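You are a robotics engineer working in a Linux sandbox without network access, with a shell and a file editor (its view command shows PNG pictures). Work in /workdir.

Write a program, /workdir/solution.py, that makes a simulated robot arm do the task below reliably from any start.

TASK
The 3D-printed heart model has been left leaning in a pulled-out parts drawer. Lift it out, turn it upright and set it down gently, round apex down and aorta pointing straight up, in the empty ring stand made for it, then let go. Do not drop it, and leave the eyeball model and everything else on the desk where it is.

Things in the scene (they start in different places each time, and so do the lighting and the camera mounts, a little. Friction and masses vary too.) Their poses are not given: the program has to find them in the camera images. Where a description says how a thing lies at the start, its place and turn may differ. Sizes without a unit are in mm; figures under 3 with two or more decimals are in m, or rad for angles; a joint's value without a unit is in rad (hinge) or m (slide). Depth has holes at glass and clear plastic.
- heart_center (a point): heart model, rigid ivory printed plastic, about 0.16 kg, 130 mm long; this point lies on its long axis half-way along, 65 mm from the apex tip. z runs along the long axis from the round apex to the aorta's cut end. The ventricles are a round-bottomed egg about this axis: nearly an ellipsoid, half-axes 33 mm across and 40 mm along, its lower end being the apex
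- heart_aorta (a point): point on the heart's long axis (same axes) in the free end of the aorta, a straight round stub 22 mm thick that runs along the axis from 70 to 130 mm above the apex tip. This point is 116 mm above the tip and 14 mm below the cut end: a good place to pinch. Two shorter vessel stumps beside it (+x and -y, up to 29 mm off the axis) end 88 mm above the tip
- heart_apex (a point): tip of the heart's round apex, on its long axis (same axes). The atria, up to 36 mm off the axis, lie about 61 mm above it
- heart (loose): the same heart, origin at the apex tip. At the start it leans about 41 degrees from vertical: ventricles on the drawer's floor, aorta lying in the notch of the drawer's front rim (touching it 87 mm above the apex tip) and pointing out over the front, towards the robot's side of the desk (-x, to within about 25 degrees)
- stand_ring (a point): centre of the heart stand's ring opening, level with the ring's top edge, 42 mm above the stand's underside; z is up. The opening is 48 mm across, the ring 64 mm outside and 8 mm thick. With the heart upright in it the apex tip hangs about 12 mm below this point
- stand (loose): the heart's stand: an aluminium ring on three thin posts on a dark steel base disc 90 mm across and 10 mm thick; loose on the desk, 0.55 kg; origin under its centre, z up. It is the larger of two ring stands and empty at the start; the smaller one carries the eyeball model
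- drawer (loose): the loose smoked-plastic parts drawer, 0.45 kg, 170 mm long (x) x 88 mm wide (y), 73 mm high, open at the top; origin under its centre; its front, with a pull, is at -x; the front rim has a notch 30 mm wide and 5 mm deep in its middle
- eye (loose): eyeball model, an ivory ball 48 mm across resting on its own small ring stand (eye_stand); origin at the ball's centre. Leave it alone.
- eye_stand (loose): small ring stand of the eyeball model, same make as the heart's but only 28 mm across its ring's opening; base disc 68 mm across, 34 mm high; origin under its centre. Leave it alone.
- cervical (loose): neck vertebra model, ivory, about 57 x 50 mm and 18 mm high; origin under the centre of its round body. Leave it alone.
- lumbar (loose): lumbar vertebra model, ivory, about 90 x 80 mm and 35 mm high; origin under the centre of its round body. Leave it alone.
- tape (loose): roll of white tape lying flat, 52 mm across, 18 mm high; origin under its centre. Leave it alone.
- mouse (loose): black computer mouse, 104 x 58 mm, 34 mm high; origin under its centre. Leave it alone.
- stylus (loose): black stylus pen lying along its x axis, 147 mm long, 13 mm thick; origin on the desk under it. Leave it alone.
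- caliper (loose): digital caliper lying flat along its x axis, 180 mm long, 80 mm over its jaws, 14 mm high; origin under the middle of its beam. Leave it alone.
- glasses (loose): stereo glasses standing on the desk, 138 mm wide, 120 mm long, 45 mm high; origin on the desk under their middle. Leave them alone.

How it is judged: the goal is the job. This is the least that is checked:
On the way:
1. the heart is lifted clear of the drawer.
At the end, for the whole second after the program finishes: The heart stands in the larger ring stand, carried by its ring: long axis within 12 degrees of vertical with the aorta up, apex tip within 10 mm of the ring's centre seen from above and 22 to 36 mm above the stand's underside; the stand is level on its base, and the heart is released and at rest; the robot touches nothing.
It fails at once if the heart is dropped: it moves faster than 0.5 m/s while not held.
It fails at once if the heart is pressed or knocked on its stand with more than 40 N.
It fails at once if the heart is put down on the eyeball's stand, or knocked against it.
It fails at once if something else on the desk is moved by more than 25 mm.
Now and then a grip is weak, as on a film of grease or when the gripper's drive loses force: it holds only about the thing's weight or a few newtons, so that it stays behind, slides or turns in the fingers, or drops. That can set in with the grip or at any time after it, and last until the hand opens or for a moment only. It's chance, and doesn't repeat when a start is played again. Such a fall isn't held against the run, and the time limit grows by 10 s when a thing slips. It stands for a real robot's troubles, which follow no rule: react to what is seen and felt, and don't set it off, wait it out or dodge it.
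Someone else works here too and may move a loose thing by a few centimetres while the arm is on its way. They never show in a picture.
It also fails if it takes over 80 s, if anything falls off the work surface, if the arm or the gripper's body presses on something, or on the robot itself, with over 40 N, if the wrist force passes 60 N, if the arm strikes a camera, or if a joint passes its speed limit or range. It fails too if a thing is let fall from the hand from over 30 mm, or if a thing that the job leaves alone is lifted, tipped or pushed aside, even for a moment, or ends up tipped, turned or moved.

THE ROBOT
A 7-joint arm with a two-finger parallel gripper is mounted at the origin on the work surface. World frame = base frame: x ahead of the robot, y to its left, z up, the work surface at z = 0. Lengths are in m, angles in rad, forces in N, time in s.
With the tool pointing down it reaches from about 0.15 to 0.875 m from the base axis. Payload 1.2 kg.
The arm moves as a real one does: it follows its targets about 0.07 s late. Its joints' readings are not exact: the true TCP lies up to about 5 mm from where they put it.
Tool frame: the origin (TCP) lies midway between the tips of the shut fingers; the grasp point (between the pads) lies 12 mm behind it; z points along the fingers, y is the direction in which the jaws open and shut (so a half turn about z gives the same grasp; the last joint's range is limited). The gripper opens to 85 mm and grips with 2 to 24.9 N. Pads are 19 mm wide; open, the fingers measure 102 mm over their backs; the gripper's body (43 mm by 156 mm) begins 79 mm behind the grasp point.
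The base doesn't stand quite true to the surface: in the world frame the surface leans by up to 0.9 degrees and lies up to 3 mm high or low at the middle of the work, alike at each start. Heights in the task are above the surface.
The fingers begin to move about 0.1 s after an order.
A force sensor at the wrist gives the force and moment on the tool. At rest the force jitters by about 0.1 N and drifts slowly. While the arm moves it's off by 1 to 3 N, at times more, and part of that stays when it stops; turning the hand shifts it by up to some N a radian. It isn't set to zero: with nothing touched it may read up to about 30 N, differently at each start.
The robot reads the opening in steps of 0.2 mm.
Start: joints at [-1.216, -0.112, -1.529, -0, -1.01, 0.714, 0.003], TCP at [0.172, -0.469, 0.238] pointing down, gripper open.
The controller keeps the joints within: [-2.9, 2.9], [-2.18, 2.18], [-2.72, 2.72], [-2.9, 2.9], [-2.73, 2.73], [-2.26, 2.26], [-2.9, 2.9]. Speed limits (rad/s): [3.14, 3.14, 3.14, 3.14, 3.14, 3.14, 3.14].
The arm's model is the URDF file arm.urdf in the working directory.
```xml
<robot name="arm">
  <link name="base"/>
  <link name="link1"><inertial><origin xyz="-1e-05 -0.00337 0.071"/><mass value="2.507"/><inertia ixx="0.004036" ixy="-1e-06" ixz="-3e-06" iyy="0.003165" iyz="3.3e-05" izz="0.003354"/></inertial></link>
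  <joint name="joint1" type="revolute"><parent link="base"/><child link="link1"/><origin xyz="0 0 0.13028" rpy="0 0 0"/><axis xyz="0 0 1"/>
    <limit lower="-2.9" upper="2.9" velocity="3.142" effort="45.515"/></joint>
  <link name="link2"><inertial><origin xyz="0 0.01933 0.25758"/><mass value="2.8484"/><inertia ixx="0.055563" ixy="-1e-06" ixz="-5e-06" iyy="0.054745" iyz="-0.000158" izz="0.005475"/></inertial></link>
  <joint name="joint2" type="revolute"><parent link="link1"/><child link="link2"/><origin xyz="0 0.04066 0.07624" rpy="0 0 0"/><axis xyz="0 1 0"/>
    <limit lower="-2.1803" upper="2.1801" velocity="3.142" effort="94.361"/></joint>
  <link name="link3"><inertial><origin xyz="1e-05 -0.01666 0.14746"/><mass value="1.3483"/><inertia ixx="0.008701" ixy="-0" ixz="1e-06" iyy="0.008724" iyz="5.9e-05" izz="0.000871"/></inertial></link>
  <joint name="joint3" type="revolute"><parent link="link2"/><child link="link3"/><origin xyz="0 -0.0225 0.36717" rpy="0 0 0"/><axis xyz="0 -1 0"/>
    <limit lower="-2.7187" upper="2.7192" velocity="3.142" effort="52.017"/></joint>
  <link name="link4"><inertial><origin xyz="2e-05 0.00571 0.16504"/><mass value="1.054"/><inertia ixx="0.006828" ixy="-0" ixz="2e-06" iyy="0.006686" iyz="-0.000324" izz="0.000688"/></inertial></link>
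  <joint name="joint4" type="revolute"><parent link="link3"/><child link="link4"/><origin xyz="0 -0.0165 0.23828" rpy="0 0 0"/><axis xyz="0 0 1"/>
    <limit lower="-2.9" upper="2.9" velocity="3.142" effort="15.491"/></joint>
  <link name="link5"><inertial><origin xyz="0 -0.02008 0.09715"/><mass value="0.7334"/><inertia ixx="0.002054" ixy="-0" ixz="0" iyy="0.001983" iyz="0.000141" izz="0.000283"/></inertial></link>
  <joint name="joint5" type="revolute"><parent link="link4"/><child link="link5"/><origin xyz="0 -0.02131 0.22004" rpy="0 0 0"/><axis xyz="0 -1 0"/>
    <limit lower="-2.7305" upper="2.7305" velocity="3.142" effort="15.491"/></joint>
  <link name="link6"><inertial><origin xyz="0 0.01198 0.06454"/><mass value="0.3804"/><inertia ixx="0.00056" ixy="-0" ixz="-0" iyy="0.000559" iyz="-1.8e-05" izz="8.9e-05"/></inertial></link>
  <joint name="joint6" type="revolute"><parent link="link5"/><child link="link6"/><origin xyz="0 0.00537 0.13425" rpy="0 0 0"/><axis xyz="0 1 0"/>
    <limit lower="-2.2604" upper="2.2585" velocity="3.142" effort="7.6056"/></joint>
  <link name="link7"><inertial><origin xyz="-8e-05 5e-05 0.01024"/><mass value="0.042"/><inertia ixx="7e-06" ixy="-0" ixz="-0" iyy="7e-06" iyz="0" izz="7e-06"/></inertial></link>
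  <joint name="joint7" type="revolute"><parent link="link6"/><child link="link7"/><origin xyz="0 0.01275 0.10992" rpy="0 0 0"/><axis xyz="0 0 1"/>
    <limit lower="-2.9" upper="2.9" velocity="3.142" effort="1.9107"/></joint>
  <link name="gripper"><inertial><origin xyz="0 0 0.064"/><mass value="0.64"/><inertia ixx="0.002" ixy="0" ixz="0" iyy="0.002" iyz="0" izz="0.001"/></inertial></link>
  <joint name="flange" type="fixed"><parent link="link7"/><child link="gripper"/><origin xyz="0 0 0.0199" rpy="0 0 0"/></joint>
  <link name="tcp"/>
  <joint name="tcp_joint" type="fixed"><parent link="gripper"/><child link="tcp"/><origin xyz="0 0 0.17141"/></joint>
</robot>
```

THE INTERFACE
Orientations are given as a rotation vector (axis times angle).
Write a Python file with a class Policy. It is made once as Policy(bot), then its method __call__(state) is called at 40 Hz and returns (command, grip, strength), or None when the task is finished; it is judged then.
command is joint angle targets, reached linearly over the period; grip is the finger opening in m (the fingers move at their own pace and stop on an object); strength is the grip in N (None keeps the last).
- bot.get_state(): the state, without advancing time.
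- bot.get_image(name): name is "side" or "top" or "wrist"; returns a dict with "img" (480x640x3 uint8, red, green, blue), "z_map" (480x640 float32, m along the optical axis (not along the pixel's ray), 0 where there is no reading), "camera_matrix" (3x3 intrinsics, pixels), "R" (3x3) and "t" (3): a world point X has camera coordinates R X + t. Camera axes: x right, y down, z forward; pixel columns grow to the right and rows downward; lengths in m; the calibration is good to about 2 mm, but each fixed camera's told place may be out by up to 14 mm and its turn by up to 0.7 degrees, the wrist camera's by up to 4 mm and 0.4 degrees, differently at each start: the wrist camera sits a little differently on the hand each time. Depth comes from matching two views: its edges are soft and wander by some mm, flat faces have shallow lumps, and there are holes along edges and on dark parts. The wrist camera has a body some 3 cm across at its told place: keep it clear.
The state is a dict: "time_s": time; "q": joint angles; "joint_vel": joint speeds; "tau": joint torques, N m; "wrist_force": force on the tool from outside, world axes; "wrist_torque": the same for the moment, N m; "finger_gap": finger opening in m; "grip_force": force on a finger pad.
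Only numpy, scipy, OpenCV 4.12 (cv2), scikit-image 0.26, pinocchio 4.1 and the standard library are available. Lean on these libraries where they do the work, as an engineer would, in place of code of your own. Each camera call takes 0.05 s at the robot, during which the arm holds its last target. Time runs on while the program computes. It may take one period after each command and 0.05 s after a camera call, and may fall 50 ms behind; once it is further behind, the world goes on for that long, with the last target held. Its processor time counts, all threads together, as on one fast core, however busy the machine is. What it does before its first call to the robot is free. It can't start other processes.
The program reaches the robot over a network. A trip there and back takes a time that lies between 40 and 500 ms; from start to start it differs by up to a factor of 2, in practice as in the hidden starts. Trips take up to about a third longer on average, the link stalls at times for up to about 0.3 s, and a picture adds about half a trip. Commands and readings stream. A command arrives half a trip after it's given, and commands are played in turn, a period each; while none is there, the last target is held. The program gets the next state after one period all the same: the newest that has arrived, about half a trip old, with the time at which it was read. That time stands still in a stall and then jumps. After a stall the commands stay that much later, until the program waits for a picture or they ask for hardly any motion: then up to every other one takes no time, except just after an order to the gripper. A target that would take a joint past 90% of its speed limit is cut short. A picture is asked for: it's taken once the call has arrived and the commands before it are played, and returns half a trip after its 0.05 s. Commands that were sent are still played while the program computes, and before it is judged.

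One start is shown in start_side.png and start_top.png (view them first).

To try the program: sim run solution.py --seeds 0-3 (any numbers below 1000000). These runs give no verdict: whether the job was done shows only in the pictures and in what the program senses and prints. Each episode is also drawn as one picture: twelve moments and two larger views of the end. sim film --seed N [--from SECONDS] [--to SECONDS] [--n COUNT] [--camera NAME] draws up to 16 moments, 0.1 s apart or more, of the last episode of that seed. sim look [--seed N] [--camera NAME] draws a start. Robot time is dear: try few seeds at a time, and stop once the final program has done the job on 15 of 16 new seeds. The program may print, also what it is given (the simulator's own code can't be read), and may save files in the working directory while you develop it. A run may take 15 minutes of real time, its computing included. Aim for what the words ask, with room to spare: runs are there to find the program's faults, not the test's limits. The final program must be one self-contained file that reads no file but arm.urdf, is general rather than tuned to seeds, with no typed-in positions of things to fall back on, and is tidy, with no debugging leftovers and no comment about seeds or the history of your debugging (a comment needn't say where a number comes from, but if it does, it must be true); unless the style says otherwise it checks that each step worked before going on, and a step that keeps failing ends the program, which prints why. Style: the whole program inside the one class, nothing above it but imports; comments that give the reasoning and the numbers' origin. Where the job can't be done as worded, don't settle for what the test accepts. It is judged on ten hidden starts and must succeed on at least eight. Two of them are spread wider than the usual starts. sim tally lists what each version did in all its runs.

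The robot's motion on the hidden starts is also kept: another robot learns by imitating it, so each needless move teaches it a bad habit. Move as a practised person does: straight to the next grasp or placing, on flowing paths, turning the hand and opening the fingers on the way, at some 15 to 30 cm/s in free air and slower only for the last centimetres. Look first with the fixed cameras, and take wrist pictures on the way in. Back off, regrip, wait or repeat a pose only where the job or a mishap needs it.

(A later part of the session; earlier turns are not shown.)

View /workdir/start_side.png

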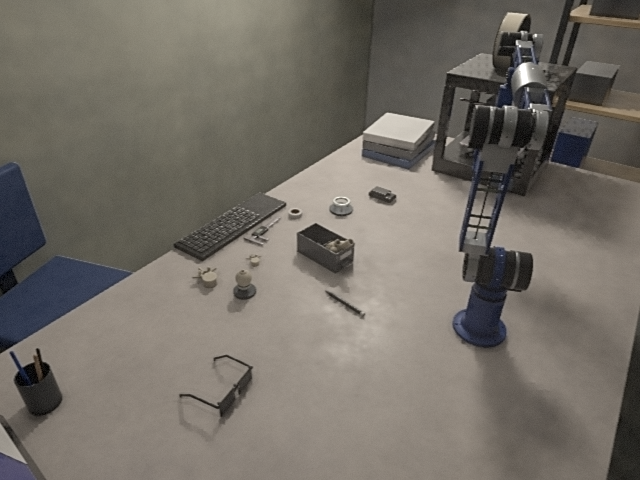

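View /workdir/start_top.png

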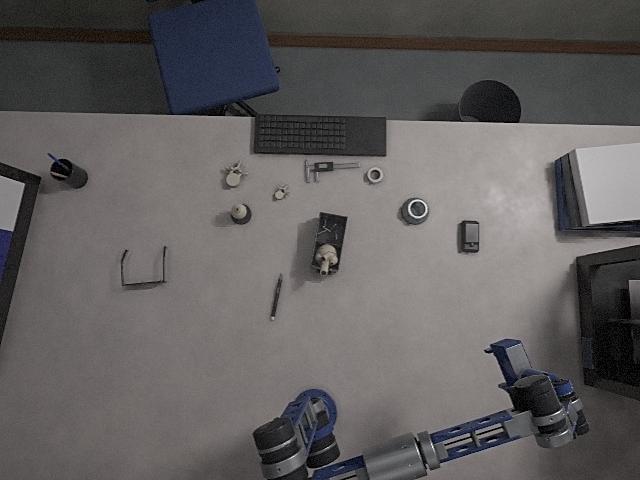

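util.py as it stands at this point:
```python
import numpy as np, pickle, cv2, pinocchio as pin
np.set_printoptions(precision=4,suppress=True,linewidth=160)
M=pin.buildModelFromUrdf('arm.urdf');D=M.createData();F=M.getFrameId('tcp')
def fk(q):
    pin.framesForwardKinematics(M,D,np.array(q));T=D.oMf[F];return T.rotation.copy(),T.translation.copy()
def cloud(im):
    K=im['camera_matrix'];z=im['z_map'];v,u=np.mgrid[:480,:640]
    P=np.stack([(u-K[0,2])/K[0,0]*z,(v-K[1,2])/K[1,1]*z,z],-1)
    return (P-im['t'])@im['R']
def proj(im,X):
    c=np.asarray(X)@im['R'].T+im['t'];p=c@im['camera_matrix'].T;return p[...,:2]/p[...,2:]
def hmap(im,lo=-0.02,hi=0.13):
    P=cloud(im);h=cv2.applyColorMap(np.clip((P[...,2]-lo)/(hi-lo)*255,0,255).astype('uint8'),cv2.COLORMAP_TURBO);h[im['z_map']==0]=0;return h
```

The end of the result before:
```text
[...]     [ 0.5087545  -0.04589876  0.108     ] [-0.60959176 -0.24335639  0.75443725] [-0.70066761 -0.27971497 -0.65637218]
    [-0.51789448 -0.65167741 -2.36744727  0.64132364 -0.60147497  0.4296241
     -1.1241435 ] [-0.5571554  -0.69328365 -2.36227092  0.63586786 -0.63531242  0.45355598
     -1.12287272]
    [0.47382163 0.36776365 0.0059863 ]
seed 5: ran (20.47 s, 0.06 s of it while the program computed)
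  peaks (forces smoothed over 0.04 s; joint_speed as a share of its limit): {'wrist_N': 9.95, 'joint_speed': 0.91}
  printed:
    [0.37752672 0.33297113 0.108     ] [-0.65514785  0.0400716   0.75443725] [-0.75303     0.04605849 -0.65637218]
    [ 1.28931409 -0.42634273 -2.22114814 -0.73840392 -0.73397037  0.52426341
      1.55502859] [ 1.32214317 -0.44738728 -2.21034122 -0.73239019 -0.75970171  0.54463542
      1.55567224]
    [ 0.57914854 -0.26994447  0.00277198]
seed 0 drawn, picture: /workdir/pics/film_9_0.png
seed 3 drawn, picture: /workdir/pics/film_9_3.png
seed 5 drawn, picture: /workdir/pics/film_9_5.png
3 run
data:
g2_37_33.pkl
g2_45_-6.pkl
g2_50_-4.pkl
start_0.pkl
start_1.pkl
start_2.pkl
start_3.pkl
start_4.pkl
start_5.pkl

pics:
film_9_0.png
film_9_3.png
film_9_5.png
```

```bash
cd /workdir; cat > v2.py <<'E'
from util import *
import sys
ims,log=pickle.load(open(sys.argv[1],'rb'))
w=[i for i in ims if i['name']=='wrist'][1:]
t=[np.hstack([i['img'][...,::-1],hmap(i)]) for i in w]
cv2.imwrite('a.png',cv2.resize(np.vstack([np.hstack(t[j:j+2]) for j in range(0,8,2)]),None,fx=.8,fy=.8,interpolation=cv2.INTER_AREA))
for i in w:
    R,p=fk(i['st']['q']);print(i['st']['time_s'],R.T@(-i['R'].T@i['t']-p), fk(i['qc'])[1]-p, i['st']['q']-i['qc'])
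E
python v2.py data/g2_50_-4.pkl
```

View /workdir/a.png

View /workdir/pics/film_9_5.png

```text
4.5333 [-0.0847  0.0076 -0.1506] [ 0.0001 -0.      0.0001] [ 0.0001  0.      0.0001 -0.0003  0.      0.0003 -0.0006]
5.8833 [-0.0849  0.0083 -0.1504] [-0.0003 -0.0012  0.0001] [ 0.0028  0.0003 -0.0002  0.0001  0.0004 -0.0002 -0.0003]
7.2333 [-0.0849  0.008  -0.1505] [-0.0001 -0.0017  0.0003] [ 0.0034  0.0002 -0.0002 -0.0001  0.0001 -0.     -0.0002]
10.475 [-0.0855  0.0078 -0.1503] [-0.0001 -0.0004  0.0002] [-0.0002 -0.0004 -0.0008  0.0014  0.0001 -0.0009  0.0019]
12.625 [-0.0838  0.0075 -0.1503] [0.0002 0.0019 0.0001] [-0.0025 -0.0002 -0.0001 -0.0014  0.0001 -0.0004 -0.0025]
14.7917 [-0.0831  0.0091 -0.1501] [ 0.0008 -0.0027  0.0002] [ 0.0038 -0.0004 -0.0003  0.0022 -0.0003  0.002   0.003 ]
17.8417 [-0.0849  0.0075 -0.1505] [ 0.0001 -0.0003 -0.0001] [ 0.0006 -0.0001  0.     -0.0001 -0.0001 -0.0004 -0.001 ]
19.3667 [-0.0848  0.0075 -0.1503] [-0.0001 -0.0001  0.0001] [-0.      0.0003  0.      0.      0.0002 -0.0001 -0.    ]
```

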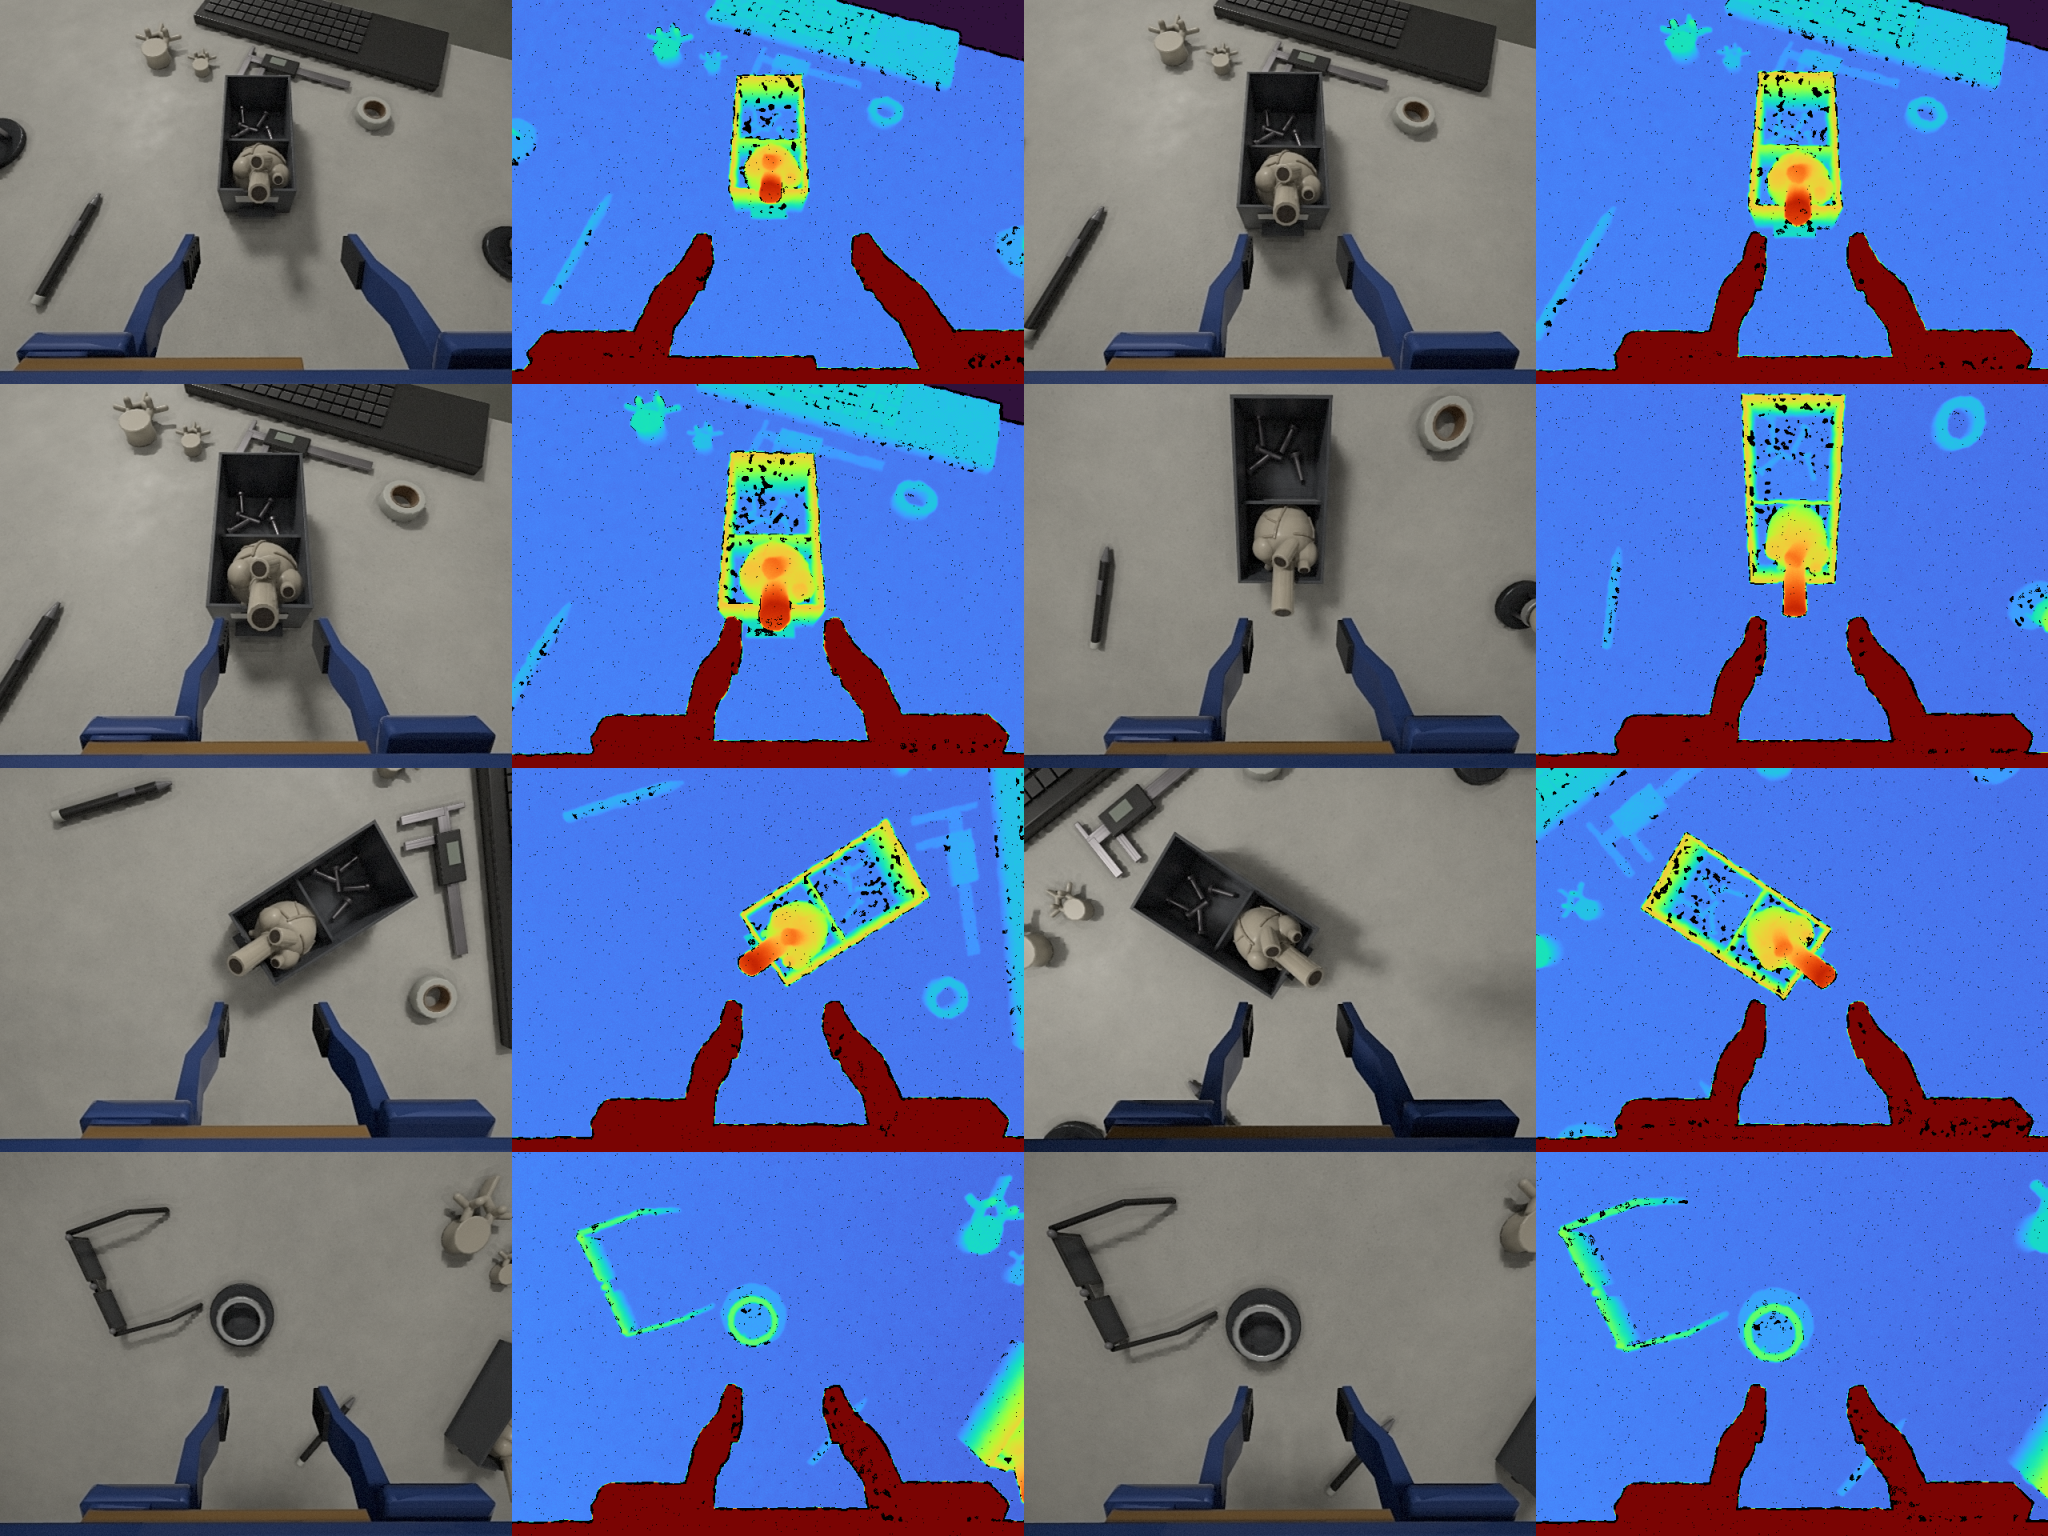

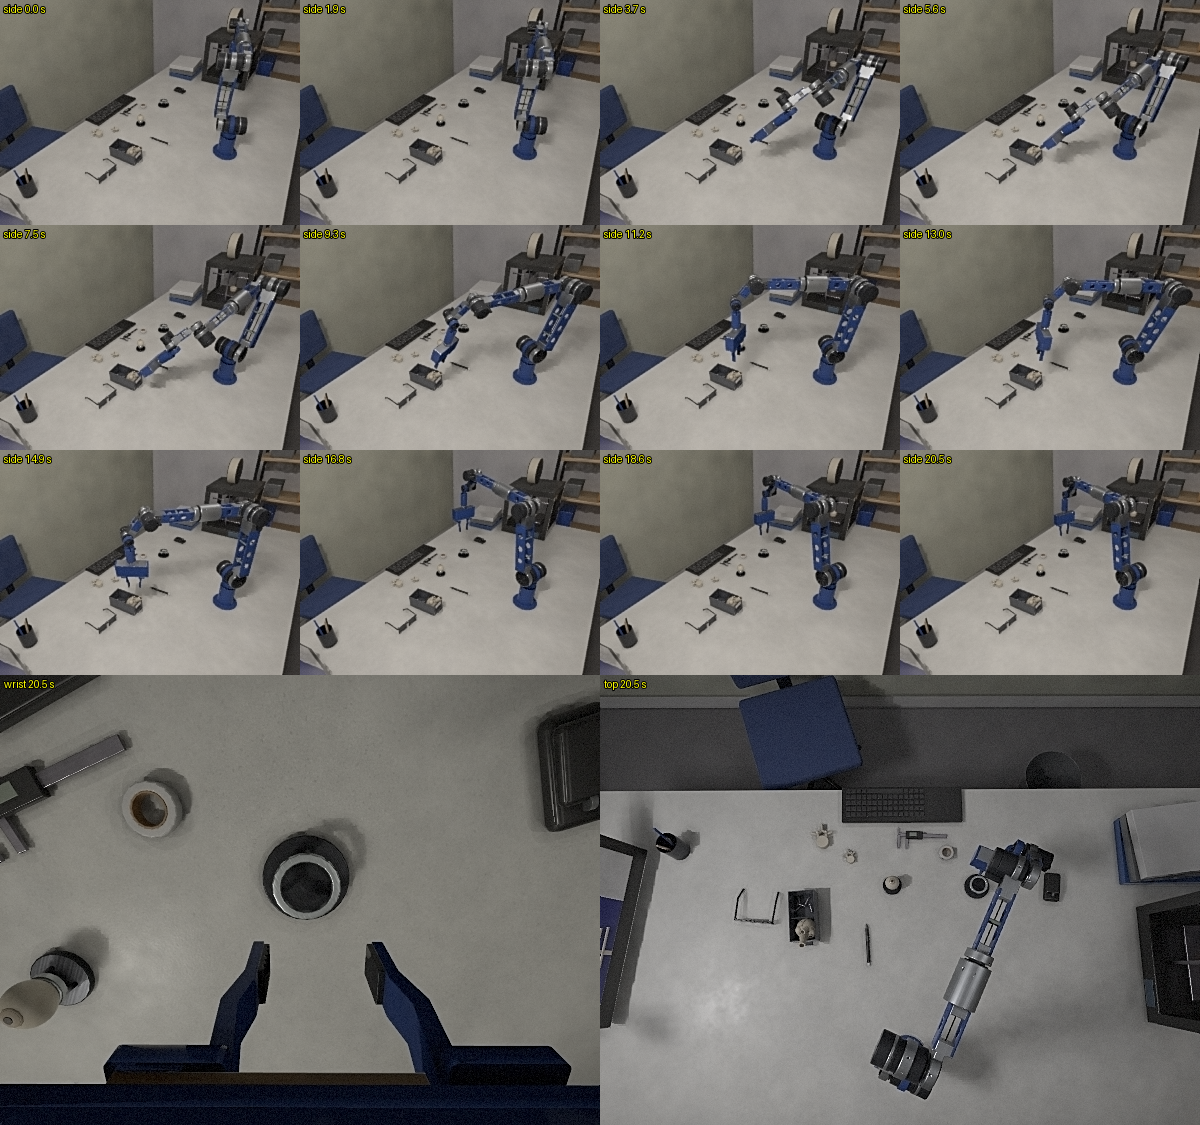

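```bash
cd /workdir; cat > v3.py <<'E'
from util import *
import glob
from scipy.optimize import least_squares
from scipy.spatial.transform import Rotation as Ro
from scipy import ndimage as ni
rows=[];C=[]
for f in sorted(glob.glob('data/g2*')):
    ims,log=pickle.load(open(f,'rb'))
    w=[i for i in ims if i['name']=='wrist'][1:7];row=[];row2=[]
    R,p=fk(w[2]['qc']);tip=p+R[:,2]*.025;a=-R[:,2]
    for im in w:
        P=cloud(im);g=cv2.GaussianBlur(im['img'],(3,3),0).astype(float)
        c=tip-a*.06
        m=(im['z_map']>0)&(np.linalg.norm(P-c,axis=-1)<.085)&(P[...,2]>.02)&(g[...,0]>g[...,2]*1.12)&(g[...,0]>45)
        u,v=proj(im,c).astype(int);s=(slice(v-70,v+70),slice(u-70,u+70))
        o=im['img'][...,::-1].copy();row.append(o[s].copy());h=hmap(im,.04,.12);h[~m]//=3;row2.append(h[s])
        C.append((f,im,m,tip,a))
    rows+= [np.hstack(row),np.hstack(row2)]
cv2.imwrite('a.png',cv2.resize(np.vstack(rows),None,fx=2.2,fy=2.2,interpolation=cv2.INTER_CUBIC))
pickle.dump(C,open('data/C.pkl','wb'))
E
python v3.py
```

View /workdir/a.png

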